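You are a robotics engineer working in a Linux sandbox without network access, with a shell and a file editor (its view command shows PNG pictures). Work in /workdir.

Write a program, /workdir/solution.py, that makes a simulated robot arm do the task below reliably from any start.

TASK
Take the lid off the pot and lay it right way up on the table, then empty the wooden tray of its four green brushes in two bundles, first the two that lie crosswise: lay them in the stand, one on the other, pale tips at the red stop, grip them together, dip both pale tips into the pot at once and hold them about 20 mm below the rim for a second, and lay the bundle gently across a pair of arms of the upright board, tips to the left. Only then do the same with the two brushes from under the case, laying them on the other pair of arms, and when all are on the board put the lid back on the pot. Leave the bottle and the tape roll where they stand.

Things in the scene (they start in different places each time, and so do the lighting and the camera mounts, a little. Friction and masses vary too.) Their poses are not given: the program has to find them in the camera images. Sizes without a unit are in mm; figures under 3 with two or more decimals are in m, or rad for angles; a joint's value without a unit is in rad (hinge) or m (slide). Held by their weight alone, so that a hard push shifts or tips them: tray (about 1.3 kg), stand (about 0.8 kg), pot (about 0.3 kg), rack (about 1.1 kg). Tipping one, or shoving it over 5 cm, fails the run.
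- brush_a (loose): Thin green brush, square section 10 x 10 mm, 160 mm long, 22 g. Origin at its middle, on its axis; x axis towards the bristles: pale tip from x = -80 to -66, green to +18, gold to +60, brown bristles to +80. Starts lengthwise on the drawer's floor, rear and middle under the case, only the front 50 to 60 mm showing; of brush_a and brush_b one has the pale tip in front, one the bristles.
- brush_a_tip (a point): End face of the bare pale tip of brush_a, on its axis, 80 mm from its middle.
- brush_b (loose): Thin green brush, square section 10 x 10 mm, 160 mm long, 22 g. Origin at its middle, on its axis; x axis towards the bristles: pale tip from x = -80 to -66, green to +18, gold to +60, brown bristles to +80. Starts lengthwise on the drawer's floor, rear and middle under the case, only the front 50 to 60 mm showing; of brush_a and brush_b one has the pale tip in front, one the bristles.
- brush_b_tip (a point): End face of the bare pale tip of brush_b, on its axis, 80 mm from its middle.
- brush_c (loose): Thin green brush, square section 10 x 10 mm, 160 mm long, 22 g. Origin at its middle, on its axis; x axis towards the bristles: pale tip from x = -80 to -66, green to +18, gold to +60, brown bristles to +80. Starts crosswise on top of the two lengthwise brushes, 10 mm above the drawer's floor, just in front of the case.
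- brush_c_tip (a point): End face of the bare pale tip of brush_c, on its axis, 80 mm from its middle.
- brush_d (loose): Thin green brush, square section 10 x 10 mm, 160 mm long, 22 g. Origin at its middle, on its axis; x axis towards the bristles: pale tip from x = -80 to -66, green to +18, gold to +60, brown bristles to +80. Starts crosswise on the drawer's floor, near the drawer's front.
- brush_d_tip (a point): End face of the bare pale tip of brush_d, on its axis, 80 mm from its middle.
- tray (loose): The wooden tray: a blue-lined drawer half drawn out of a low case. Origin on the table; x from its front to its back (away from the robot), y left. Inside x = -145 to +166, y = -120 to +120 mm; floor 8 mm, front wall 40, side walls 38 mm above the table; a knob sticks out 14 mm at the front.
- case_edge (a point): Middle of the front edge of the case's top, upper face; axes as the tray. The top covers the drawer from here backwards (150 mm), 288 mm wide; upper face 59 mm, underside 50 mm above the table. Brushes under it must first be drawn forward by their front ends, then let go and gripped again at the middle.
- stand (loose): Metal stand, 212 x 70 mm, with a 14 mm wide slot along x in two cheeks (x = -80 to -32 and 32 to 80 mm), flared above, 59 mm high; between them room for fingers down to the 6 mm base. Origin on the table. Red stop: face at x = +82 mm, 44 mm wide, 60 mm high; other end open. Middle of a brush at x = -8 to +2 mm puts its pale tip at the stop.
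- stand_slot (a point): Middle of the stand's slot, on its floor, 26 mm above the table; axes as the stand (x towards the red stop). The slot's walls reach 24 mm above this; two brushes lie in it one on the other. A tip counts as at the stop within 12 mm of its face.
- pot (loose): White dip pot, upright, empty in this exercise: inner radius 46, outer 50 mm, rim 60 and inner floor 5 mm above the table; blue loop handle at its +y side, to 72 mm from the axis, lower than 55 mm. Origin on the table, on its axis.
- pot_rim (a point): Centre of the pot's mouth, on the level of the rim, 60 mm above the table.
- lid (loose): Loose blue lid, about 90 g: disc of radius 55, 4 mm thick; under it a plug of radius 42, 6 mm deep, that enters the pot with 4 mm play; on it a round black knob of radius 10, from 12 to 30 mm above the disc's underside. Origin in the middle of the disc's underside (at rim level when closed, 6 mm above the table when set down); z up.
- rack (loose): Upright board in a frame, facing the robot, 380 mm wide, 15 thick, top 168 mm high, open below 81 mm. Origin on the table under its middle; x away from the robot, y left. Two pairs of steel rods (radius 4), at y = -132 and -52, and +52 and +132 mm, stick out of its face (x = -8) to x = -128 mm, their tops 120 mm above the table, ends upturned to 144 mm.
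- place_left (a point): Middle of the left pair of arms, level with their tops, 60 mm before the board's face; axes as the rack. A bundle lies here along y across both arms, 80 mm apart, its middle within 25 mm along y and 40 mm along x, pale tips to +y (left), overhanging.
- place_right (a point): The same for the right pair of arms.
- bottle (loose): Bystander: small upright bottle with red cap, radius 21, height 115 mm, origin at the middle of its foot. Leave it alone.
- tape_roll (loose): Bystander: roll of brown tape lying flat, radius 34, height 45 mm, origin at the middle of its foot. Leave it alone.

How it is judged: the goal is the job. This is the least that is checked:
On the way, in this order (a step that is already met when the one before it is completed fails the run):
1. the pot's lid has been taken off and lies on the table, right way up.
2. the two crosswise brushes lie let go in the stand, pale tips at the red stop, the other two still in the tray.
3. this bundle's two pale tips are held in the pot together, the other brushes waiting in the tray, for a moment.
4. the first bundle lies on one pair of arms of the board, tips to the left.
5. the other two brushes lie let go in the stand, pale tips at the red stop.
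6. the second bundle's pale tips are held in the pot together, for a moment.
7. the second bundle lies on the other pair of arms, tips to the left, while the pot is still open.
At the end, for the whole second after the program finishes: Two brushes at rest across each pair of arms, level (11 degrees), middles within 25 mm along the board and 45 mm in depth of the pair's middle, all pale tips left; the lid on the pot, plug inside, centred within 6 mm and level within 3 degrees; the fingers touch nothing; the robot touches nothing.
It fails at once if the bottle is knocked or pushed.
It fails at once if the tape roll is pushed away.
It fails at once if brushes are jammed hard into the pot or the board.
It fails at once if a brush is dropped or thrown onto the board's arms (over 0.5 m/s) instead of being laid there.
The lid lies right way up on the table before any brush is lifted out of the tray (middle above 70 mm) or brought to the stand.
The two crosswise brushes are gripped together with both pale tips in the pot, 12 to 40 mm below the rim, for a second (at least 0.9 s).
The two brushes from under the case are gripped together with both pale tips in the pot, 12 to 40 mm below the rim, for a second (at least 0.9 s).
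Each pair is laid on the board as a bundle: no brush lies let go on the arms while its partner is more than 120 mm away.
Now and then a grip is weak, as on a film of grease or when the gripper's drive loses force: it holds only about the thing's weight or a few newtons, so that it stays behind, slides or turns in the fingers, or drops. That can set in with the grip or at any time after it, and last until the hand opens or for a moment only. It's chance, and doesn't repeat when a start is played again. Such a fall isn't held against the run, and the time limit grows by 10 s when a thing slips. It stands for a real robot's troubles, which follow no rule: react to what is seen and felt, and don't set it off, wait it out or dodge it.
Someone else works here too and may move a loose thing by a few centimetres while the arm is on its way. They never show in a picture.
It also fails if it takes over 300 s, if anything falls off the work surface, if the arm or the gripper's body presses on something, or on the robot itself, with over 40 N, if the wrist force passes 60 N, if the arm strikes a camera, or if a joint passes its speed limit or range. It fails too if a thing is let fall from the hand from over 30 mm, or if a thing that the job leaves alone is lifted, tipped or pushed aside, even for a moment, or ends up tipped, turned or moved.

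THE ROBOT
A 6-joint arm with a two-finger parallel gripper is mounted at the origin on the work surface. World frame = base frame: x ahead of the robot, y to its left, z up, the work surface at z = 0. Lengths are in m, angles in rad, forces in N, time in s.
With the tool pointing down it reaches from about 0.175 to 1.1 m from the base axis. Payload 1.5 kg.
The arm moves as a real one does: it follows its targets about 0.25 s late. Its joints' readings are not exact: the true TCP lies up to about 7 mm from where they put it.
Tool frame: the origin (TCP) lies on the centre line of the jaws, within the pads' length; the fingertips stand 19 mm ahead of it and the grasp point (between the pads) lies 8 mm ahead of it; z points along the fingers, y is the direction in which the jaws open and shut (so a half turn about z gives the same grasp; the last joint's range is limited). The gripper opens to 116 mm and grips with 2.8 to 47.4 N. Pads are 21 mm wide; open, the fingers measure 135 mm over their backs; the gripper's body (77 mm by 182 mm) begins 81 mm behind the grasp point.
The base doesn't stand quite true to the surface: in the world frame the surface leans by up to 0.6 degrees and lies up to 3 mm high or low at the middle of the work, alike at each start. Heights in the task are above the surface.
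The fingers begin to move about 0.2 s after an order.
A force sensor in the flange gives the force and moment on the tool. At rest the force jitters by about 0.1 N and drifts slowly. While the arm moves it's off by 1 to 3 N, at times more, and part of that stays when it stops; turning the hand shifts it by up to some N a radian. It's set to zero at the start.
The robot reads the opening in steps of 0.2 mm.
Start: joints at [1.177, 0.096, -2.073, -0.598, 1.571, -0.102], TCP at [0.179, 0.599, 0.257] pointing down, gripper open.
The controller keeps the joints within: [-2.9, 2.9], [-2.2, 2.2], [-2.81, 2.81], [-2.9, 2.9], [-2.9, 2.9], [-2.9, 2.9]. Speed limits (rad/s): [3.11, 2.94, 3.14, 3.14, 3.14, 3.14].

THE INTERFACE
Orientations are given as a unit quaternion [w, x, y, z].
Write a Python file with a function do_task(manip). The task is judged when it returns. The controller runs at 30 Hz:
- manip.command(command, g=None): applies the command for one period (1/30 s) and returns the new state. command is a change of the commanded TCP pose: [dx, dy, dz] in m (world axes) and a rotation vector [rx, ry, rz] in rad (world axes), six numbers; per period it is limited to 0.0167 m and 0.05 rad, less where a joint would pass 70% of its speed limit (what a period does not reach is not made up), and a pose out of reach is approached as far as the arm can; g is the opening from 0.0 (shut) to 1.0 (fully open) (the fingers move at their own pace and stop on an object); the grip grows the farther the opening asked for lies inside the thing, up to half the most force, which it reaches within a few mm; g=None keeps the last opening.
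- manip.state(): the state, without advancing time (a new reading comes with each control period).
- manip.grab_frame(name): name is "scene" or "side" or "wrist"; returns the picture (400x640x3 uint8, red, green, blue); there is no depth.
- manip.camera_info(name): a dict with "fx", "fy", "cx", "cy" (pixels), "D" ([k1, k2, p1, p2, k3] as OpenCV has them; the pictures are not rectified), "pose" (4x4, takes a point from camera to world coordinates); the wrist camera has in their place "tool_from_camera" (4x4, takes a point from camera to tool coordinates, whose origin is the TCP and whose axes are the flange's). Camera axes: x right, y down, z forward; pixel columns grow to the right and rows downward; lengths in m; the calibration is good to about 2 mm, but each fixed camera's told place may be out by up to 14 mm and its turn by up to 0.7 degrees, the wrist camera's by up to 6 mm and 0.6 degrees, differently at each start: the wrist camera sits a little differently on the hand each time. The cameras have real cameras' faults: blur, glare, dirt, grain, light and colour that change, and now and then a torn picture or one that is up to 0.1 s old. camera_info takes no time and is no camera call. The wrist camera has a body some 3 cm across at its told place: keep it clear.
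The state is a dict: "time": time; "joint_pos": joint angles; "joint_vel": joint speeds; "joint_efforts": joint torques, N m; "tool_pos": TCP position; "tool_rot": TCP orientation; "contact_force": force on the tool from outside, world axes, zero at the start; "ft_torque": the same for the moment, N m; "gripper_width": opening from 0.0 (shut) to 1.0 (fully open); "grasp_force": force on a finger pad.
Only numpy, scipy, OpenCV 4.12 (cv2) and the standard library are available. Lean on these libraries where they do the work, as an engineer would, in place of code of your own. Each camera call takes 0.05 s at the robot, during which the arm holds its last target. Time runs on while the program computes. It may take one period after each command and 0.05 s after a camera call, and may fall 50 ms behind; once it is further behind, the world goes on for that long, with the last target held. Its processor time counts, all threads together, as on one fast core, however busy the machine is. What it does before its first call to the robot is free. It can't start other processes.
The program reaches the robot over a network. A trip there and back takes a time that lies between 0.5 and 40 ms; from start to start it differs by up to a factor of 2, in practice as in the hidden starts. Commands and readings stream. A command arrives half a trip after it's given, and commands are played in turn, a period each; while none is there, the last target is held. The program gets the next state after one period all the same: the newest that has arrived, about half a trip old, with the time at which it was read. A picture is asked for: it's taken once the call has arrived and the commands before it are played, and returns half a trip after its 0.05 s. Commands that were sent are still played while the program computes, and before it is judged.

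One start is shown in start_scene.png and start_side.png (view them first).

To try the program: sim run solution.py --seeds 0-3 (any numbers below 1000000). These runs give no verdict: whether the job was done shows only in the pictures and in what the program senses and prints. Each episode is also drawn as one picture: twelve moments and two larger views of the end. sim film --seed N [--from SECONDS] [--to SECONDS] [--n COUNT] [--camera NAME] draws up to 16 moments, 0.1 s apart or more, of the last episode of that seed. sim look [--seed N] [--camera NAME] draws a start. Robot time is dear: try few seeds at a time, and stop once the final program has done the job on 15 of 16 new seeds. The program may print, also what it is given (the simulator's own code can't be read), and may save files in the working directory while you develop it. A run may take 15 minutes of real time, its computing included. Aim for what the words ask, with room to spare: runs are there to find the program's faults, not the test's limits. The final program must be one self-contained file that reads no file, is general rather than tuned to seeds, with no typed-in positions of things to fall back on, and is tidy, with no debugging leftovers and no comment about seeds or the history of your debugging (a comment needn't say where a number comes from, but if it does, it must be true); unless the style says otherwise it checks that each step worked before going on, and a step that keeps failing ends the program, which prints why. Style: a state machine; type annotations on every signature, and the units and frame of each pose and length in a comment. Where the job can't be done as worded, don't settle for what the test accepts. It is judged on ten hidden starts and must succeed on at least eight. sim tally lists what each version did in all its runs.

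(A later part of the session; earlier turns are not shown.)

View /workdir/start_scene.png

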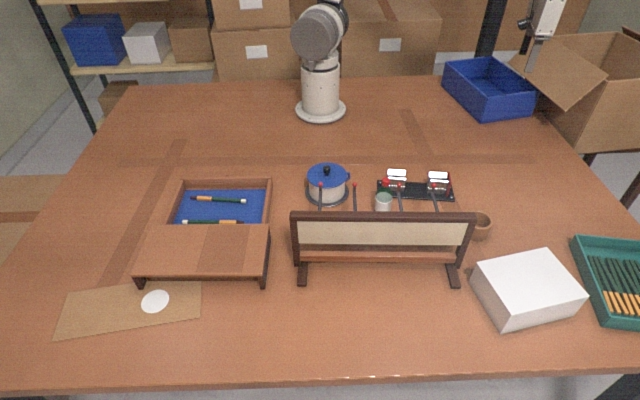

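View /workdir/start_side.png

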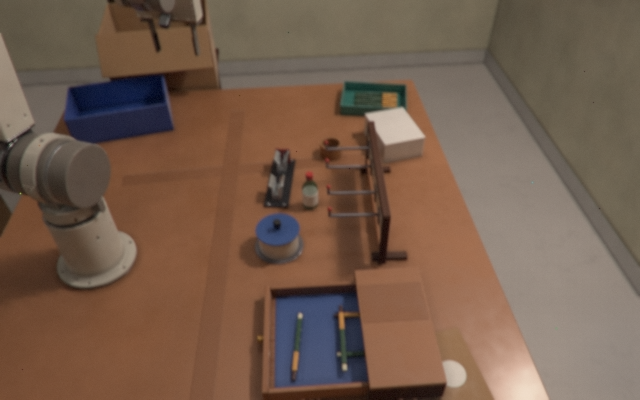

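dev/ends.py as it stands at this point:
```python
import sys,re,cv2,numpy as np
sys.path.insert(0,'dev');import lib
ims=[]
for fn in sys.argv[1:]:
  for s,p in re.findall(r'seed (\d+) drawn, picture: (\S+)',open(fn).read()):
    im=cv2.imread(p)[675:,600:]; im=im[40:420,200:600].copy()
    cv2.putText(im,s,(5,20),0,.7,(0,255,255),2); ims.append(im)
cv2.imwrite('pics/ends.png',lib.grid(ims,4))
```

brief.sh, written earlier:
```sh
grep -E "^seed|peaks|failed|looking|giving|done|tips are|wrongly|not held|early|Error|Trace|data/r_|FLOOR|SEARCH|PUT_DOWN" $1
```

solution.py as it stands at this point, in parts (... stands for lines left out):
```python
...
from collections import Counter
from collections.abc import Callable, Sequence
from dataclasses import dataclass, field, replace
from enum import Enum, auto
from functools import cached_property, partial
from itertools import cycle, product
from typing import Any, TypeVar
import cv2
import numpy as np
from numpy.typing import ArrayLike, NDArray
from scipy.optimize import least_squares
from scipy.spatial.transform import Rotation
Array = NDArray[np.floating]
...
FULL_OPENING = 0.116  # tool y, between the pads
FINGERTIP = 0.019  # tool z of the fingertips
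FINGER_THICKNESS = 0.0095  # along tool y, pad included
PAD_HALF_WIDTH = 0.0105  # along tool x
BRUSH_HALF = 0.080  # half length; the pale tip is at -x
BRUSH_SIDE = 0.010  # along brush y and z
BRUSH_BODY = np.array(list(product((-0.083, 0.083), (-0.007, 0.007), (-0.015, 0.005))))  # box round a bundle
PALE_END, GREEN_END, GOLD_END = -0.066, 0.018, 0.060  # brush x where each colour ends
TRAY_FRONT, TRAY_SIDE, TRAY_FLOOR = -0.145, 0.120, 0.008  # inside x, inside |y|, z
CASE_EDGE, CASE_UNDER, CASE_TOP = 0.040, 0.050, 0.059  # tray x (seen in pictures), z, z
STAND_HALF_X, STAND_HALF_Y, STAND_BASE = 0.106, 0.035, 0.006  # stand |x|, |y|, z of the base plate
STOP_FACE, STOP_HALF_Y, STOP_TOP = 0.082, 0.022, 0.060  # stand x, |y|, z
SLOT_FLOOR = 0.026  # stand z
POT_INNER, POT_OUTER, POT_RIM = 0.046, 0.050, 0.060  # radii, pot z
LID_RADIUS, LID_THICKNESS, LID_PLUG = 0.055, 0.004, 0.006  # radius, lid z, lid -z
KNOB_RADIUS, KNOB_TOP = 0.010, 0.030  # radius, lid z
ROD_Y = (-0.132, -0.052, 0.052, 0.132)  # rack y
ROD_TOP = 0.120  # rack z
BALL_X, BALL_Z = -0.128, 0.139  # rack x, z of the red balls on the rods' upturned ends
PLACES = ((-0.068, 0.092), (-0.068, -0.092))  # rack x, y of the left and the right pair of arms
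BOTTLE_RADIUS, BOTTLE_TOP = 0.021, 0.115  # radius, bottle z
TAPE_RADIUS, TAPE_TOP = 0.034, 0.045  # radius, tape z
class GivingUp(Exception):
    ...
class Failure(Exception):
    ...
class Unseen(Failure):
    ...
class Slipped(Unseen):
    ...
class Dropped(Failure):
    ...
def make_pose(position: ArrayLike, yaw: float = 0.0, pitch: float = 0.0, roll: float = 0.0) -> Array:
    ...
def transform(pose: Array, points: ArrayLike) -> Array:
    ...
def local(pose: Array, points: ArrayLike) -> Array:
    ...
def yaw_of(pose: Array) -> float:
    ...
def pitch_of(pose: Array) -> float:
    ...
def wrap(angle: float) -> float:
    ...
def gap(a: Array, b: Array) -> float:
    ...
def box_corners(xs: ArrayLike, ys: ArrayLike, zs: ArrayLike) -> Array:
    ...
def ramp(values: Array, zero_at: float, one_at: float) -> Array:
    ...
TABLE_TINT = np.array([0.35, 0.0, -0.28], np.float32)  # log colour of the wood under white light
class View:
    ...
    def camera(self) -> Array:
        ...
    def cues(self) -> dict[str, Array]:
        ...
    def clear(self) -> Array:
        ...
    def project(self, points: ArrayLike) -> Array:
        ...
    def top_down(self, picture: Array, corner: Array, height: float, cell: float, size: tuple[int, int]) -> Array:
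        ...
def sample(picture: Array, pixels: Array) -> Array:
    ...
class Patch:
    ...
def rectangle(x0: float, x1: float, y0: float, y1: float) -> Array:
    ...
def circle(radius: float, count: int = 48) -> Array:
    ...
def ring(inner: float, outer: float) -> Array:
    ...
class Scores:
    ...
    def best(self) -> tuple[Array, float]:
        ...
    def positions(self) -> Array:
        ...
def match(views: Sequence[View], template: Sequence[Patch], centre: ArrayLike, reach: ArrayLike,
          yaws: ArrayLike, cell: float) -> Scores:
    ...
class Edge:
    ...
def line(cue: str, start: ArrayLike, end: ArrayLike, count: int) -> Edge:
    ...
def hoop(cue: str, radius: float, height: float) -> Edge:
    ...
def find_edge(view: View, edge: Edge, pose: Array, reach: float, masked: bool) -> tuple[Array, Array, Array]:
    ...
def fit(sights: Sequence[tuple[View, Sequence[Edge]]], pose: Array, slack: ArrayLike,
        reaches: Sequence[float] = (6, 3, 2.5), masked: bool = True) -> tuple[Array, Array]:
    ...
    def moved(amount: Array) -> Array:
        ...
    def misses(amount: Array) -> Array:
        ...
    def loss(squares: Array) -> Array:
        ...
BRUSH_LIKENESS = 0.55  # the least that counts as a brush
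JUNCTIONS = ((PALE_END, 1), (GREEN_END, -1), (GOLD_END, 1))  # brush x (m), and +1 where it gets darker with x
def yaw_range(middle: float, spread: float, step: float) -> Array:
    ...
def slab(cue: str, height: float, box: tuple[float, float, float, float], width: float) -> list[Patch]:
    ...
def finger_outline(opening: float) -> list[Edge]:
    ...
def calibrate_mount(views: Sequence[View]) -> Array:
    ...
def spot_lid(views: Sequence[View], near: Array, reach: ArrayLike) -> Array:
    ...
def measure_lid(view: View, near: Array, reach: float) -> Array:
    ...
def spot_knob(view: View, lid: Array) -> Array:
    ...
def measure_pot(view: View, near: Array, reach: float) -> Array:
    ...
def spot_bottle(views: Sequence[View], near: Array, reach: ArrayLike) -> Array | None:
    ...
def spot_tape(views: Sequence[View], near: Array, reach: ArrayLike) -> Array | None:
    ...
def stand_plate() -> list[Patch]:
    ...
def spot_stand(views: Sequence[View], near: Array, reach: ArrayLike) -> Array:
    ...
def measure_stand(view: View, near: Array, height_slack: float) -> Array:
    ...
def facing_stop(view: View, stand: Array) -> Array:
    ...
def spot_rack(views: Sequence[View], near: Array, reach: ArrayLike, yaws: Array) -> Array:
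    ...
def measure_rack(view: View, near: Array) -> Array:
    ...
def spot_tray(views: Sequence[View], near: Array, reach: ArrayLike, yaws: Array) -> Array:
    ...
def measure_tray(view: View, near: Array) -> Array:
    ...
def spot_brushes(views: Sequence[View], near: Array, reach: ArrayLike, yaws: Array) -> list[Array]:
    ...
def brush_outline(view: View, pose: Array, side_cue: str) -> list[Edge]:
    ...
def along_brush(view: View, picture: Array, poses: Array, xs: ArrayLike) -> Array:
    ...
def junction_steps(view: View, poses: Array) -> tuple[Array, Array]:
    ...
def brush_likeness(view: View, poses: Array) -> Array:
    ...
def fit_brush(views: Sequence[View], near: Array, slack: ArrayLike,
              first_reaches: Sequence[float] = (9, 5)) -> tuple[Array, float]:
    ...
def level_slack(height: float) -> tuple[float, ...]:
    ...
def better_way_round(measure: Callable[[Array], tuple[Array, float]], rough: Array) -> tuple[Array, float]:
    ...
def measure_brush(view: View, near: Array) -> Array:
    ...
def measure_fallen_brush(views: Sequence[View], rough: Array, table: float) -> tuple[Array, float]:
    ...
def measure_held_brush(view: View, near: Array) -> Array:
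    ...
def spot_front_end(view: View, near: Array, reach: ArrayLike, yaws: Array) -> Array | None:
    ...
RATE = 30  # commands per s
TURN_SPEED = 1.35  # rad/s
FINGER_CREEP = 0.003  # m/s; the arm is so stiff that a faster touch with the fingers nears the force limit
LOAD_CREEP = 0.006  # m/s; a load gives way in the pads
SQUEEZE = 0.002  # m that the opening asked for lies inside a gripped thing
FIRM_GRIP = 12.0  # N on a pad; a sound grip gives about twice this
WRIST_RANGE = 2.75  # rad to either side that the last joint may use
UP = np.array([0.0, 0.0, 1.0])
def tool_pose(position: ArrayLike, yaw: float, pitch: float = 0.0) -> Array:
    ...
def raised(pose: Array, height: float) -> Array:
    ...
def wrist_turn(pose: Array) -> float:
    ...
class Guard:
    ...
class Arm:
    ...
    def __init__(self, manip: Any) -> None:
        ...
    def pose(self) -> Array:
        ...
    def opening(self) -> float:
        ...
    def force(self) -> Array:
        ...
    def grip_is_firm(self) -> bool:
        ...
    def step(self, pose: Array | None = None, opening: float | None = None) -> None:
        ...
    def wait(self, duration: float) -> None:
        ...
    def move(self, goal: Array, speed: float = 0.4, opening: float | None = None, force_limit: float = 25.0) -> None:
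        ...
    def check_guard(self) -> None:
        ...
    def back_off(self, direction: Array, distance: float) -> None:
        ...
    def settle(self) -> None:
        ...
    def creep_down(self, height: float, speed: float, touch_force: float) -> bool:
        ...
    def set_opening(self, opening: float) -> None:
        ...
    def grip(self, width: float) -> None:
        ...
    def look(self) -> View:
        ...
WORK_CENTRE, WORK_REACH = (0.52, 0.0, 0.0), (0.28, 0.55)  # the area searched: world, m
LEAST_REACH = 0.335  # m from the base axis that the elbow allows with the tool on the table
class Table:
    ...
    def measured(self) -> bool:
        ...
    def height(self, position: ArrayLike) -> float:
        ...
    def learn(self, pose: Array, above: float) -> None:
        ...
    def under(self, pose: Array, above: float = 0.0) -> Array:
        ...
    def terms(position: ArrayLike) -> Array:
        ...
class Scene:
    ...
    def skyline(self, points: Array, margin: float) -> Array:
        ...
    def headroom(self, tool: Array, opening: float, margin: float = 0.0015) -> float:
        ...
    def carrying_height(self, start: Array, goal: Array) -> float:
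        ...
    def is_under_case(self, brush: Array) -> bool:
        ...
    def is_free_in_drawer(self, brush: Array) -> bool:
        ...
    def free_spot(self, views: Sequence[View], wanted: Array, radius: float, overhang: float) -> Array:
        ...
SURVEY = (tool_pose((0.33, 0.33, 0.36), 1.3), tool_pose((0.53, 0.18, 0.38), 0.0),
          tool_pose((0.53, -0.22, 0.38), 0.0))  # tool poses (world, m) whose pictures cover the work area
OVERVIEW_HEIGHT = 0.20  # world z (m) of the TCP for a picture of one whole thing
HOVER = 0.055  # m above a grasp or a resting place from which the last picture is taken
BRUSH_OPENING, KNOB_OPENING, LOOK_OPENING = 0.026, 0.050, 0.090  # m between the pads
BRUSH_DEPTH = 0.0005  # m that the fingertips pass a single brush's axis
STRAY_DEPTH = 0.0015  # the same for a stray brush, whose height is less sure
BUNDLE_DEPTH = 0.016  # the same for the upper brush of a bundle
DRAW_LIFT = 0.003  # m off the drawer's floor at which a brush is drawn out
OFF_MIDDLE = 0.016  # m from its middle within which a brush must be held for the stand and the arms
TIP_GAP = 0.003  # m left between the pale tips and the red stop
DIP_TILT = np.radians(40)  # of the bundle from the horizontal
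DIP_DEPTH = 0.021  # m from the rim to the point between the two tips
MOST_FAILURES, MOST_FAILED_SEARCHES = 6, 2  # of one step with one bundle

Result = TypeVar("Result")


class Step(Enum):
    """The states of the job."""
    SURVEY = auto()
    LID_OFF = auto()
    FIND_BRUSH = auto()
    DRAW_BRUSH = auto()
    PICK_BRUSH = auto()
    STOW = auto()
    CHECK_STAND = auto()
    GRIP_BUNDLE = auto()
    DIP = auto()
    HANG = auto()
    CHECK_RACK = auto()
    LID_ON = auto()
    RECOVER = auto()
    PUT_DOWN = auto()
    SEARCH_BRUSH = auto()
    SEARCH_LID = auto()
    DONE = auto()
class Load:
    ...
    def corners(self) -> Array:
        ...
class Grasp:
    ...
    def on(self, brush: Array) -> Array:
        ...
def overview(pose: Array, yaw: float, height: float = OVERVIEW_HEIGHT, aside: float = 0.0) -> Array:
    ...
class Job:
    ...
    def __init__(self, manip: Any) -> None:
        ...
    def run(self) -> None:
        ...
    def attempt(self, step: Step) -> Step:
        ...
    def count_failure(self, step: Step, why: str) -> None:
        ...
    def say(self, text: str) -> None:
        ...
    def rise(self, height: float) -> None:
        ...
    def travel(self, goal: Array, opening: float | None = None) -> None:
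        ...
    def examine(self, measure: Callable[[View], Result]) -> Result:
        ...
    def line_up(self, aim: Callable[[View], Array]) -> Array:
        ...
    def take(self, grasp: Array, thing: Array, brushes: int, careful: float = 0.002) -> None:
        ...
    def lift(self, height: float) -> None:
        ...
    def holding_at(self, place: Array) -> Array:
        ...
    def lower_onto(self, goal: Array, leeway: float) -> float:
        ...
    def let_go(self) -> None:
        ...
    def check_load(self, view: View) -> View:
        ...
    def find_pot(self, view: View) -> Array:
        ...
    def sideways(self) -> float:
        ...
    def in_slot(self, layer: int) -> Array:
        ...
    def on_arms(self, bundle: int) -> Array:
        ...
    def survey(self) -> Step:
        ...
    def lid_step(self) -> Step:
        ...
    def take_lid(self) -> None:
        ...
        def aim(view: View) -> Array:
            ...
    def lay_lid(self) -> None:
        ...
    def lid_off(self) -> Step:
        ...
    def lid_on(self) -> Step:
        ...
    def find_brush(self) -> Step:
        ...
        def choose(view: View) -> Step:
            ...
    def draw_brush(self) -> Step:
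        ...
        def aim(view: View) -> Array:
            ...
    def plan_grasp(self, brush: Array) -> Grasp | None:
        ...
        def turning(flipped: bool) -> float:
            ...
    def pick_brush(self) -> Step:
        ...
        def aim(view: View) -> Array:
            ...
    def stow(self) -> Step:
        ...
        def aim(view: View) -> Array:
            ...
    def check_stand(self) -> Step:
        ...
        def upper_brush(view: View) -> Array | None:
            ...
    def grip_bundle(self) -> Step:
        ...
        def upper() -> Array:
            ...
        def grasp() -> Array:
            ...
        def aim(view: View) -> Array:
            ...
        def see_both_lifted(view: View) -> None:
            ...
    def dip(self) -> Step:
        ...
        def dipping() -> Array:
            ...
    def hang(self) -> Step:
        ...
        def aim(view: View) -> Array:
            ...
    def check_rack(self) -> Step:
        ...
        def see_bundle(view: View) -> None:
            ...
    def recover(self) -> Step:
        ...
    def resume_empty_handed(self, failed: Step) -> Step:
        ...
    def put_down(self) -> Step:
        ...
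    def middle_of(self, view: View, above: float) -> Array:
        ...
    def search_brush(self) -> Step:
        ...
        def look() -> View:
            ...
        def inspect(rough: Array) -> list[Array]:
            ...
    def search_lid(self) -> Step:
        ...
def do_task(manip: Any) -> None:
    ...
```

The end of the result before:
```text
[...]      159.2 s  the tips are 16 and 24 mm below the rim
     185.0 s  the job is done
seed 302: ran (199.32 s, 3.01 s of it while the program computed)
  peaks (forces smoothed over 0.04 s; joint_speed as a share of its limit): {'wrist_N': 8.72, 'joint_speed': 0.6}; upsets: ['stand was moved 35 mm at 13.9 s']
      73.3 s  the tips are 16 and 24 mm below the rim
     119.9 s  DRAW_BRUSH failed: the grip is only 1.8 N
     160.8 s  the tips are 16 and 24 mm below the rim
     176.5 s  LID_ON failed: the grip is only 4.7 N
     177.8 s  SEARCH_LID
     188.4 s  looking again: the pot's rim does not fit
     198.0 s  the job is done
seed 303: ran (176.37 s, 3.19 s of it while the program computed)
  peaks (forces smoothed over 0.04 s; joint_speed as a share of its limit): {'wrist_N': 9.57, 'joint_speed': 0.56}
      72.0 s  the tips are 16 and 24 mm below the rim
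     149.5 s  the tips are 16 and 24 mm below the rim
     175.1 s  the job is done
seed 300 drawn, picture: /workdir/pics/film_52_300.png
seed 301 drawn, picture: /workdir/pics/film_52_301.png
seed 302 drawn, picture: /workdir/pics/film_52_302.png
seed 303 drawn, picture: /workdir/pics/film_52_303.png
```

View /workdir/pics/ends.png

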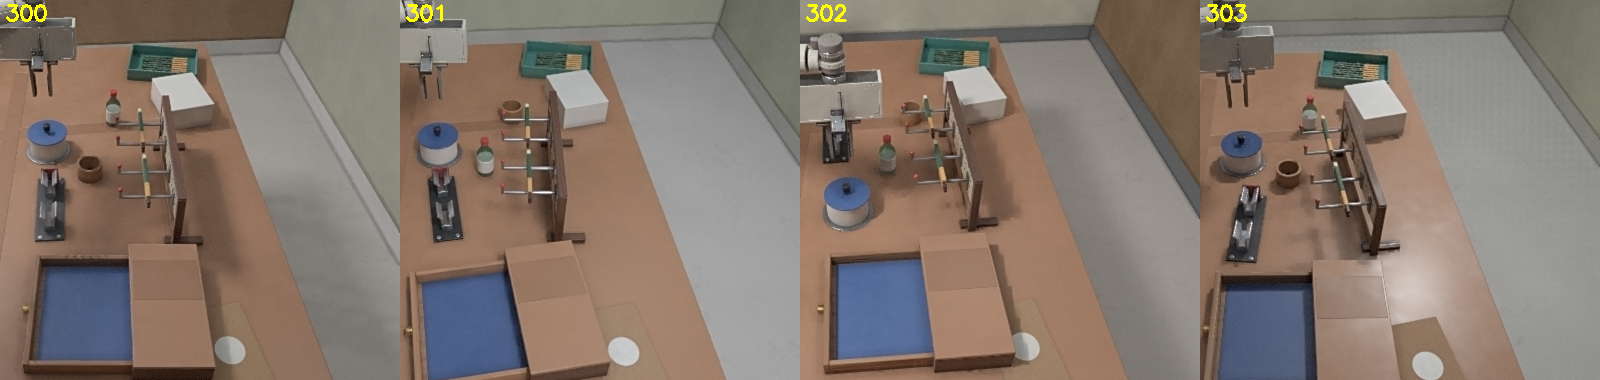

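```bash
cd /workdir && sed -n '/seed 300/,/seed 301/p' x1.txt | sed -n '24,36p'; sim film --seed 300 --from 117 --to 132 --n 16 --camera wrist; cp $(ls -t pics/part_*_300.png | head -1) pics/p.png; sim run solution.py --seeds 304-307 > x2.txt; sh dev/brief.sh x2.txt | cut -c1-200; python3 dev/ends.py x2.txt
```

View /workdir/pics/p.png

View /workdir/pics/ends.png

```text
     100.0 s  STOW
     106.3 s  CHECK_STAND
     110.4 s  FIND_BRUSH
     113.0 s  DRAW_BRUSH
     121.1 s  FIND_BRUSH
     123.1 s  DRAW_BRUSH failed: no brush is seen to have come out from under the case
     123.1 s  DRAW_BRUSH
     131.0 s  FIND_BRUSH
     133.0 s  PICK_BRUSH
     138.7 s  STOW
     146.2 s  CHECK_STAND
     148.1 s  GRIP_BUNDLE
     154.7 s  DIP
picture: /workdir/pics/part_4_300.png
seed 304: ran (191.5 s, 3.16 s of it while the program computed)
  peaks (forces smoothed over 0.04 s; joint_speed as a share of its limit): {'wrist_N': 9.9, 'joint_speed': 0.58}
      65.8 s  GRIP_BUNDLE failed: the grip is only 11.1 N
      82.2 s  the tips are 16 and 24 mm below the rim
     163.6 s  the tips are 16 and 24 mm below the rim
     190.2 s  the job is done
seed 305: ran (44.57 s, 1.82 s of it while the program computed)
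  peaks (forces smoothed over 0.04 s; joint_speed as a share of its limit): {'wrist_N': 1.5, 'joint_speed': 0.31}
       6.3 s  SURVEY failed: the tray is not to be seen
      13.8 s  SURVEY failed: the tray is not to be seen
      20.9 s  SURVEY failed: the tray is not to be seen
      28.4 s  SURVEY failed: the tray is not to be seen
      35.9 s  SURVEY failed: the tray is not to be seen
      43.0 s  SURVEY failed: the tray is not to be seen
      43.0 s  giving up: SURVEY has failed 6 times, the last time because the tray is not to be seen
seed 306: ran (45.21 s, 1.74 s of it while the program computed)
  peaks (forces smoothed over 0.04 s; joint_speed as a share of its limit): {'wrist_N': 1.49, 'joint_speed': 0.31}
       6.5 s  SURVEY failed: the tray is not to be seen
      14.2 s  SURVEY failed: the tray is not to be seen
      21.3 s  SURVEY failed: the tray is not to be seen
      28.9 s  SURVEY failed: the tray is not to be seen
      36.5 s  SURVEY failed: the tray is not to be seen
      43.6 s  SURVEY failed: the tray is not to be seen
      43.6 s  giving up: SURVEY has failed 6 times, the last time because the tray is not to be seen
seed 307: stopped at 183.79 s: the force at the wrist passed 60 N (183.79 s, 5.17 s of it while the program computed)
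  peaks (forces smoothed over 0.04 s; joint_speed as a share of its limit): {'wrist_N': 60.61, 'joint_speed': 0.51}
      72.5 s  the tips are 16 and 24 mm below the rim
     101.6 s  STOW failed: the thing has slipped out of the fingers
     102.3 s  SEARCH_BRUSH
     121.5 s  looking again: the brush has moved in the fingers
     123.0 s  looking again: the brush has moved in the fingers
     124.9 s  STOW failed: the brush has moved in the fingers
     125.7 s  PUT_DOWN
     135.2 s  SEARCH_BRUSH
     154.4 s  looking again: the brush has moved in the fingers
     156.0 s  looking again: the brush has moved in the fingers
     157.8 s  STOW failed: the brush has moved in the fingers
     158.6 s  PUT_DOWN
     168.8 s  SEARCH_BRUSH
seed 304 drawn, picture: /workdir/pics/film_56_304.png
seed 305 drawn, picture: /workdir/pics/film_56_305.png
seed 306 drawn, picture: /workdir/pics/film_56_306.png
seed 307 drawn, picture: /workdir/pics/film_56_307.png
```

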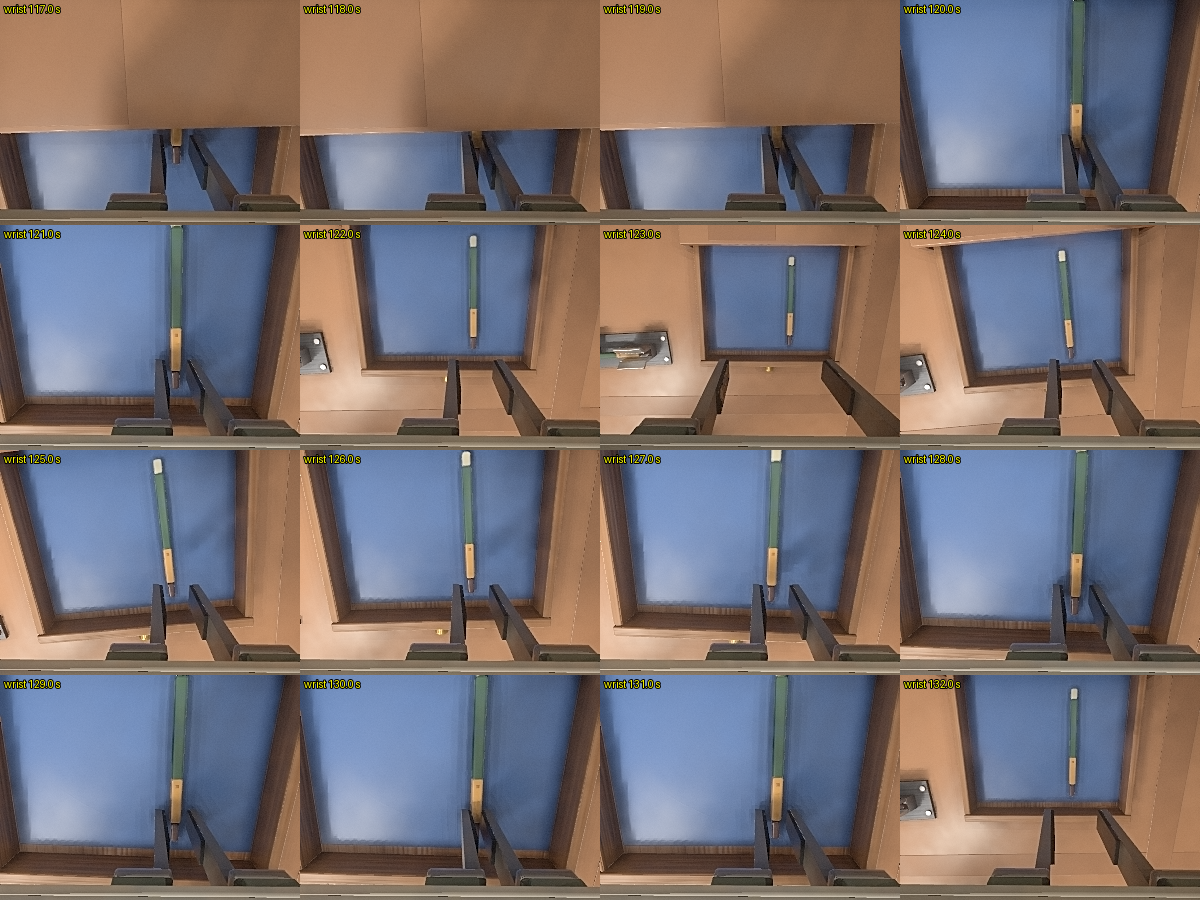

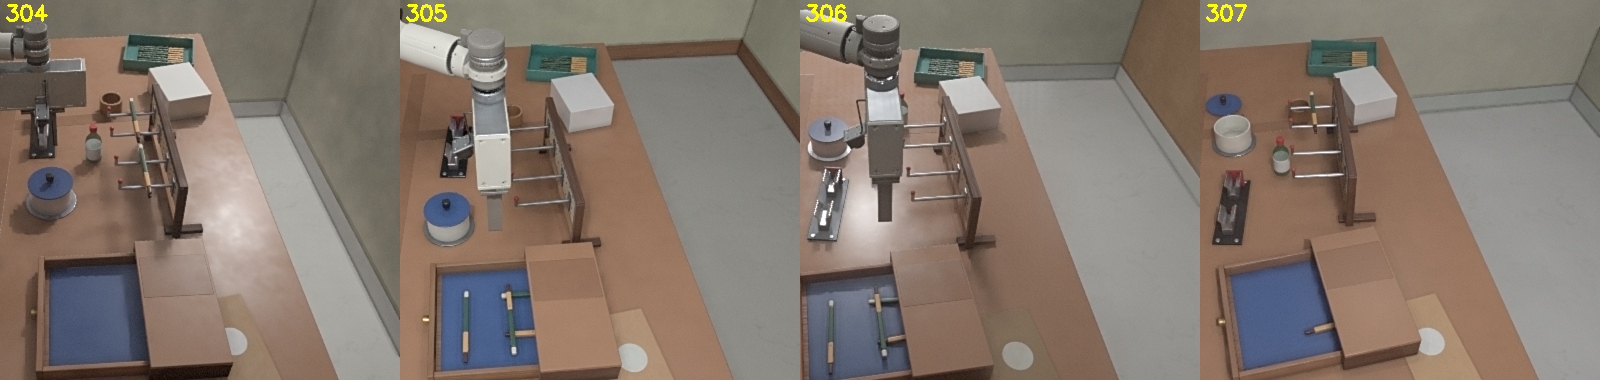

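```bash
cd /workdir && sed -n '/seed 307:/,$p' x2.txt | sed -n '20,60p' | cut -c1-120; sim film --seed 307 --from 99 --to 183.7 --n 16 --camera wrist; cp $(ls -t pics/part_*_307.png | head -1) pics/p.png;  sim film --seed 307 --from 99.5 --to 102.5 --n 16 --camera wrist; cp $(ls -t pics/part_*_307.png | head -1) pics/p2.png; sim film --seed 307 --from 168 --to 183.7 --n 16 --camera wrist; cp $(ls -t pics/part_*_307.png | head -1) pics/p3.png; sed 's/MOST_FAILED_SEARCHES = 6, 2/MOST_FAILED_SEARCHES = 1, 1/' dev/run.py > dev/run2.py; sim run dev/run2.py --seeds 305,306 | grep "data/\|failed"
```

View /workdir/pics/p.png

View /workdir/pics/p2.png

View /workdir/pics/p3.png

View /workdir/pics/film_56_307.png

```text
      82.1 s  FIND_BRUSH
      84.5 s  DRAW_BRUSH
      92.4 s  FIND_BRUSH
      94.4 s  PICK_BRUSH
     100.2 s  STOW
     101.6 s  STOW failed: the thing has slipped out of the fingers
     101.6 s  RECOVER
     102.3 s  FIND_BRUSH
     102.3 s  SEARCH_BRUSH
     107.6 s  PICK_BRUSH
     118.0 s  STOW
     121.5 s  looking again: the brush has moved in the fingers
     123.0 s  looking again: the brush has moved in the fingers
     124.9 s  STOW failed: the brush has moved in the fingers
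     124.9 s  RECOVER
     125.7 s  PUT_DOWN
     135.2 s  SEARCH_BRUSH
     140.9 s  PICK_BRUSH
     151.2 s  STOW
     154.4 s  looking again: the brush has moved in the fingers
     156.0 s  looking again: the brush has moved in the fingers
     157.8 s  STOW failed: the brush has moved in the fingers
     157.8 s  RECOVER
     158.6 s  PUT_DOWN
     168.8 s  SEARCH_BRUSH
     174.6 s  PICK_BRUSH
seed 304 drawn, picture: /workdir/pics/film_56_304.png
seed 305 drawn, picture: /workdir/pics/film_56_305.png
seed 306 drawn, picture: /workdir/pics/film_56_306.png
seed 307 drawn, picture: /workdir/pics/film_56_307.png
4 run
picture: /workdir/pics/part_5_307.png
picture: /workdir/pics/part_6_307.png
picture: /workdir/pics/part_7_307.png
    /workdir/data/r_227313355.pkl
       6.3 s  SURVEY failed: the tray is not to be seen
       6.3 s  giving up: SURVEY has failed 1 times, the last time because the tray is not to be seen
    /workdir/data/r_227313204.pkl
       6.5 s  SURVEY failed: the tray is not to be seen
       6.5 s  giving up: SURVEY has failed 1 times, the last time because the tray is not to be seen
```

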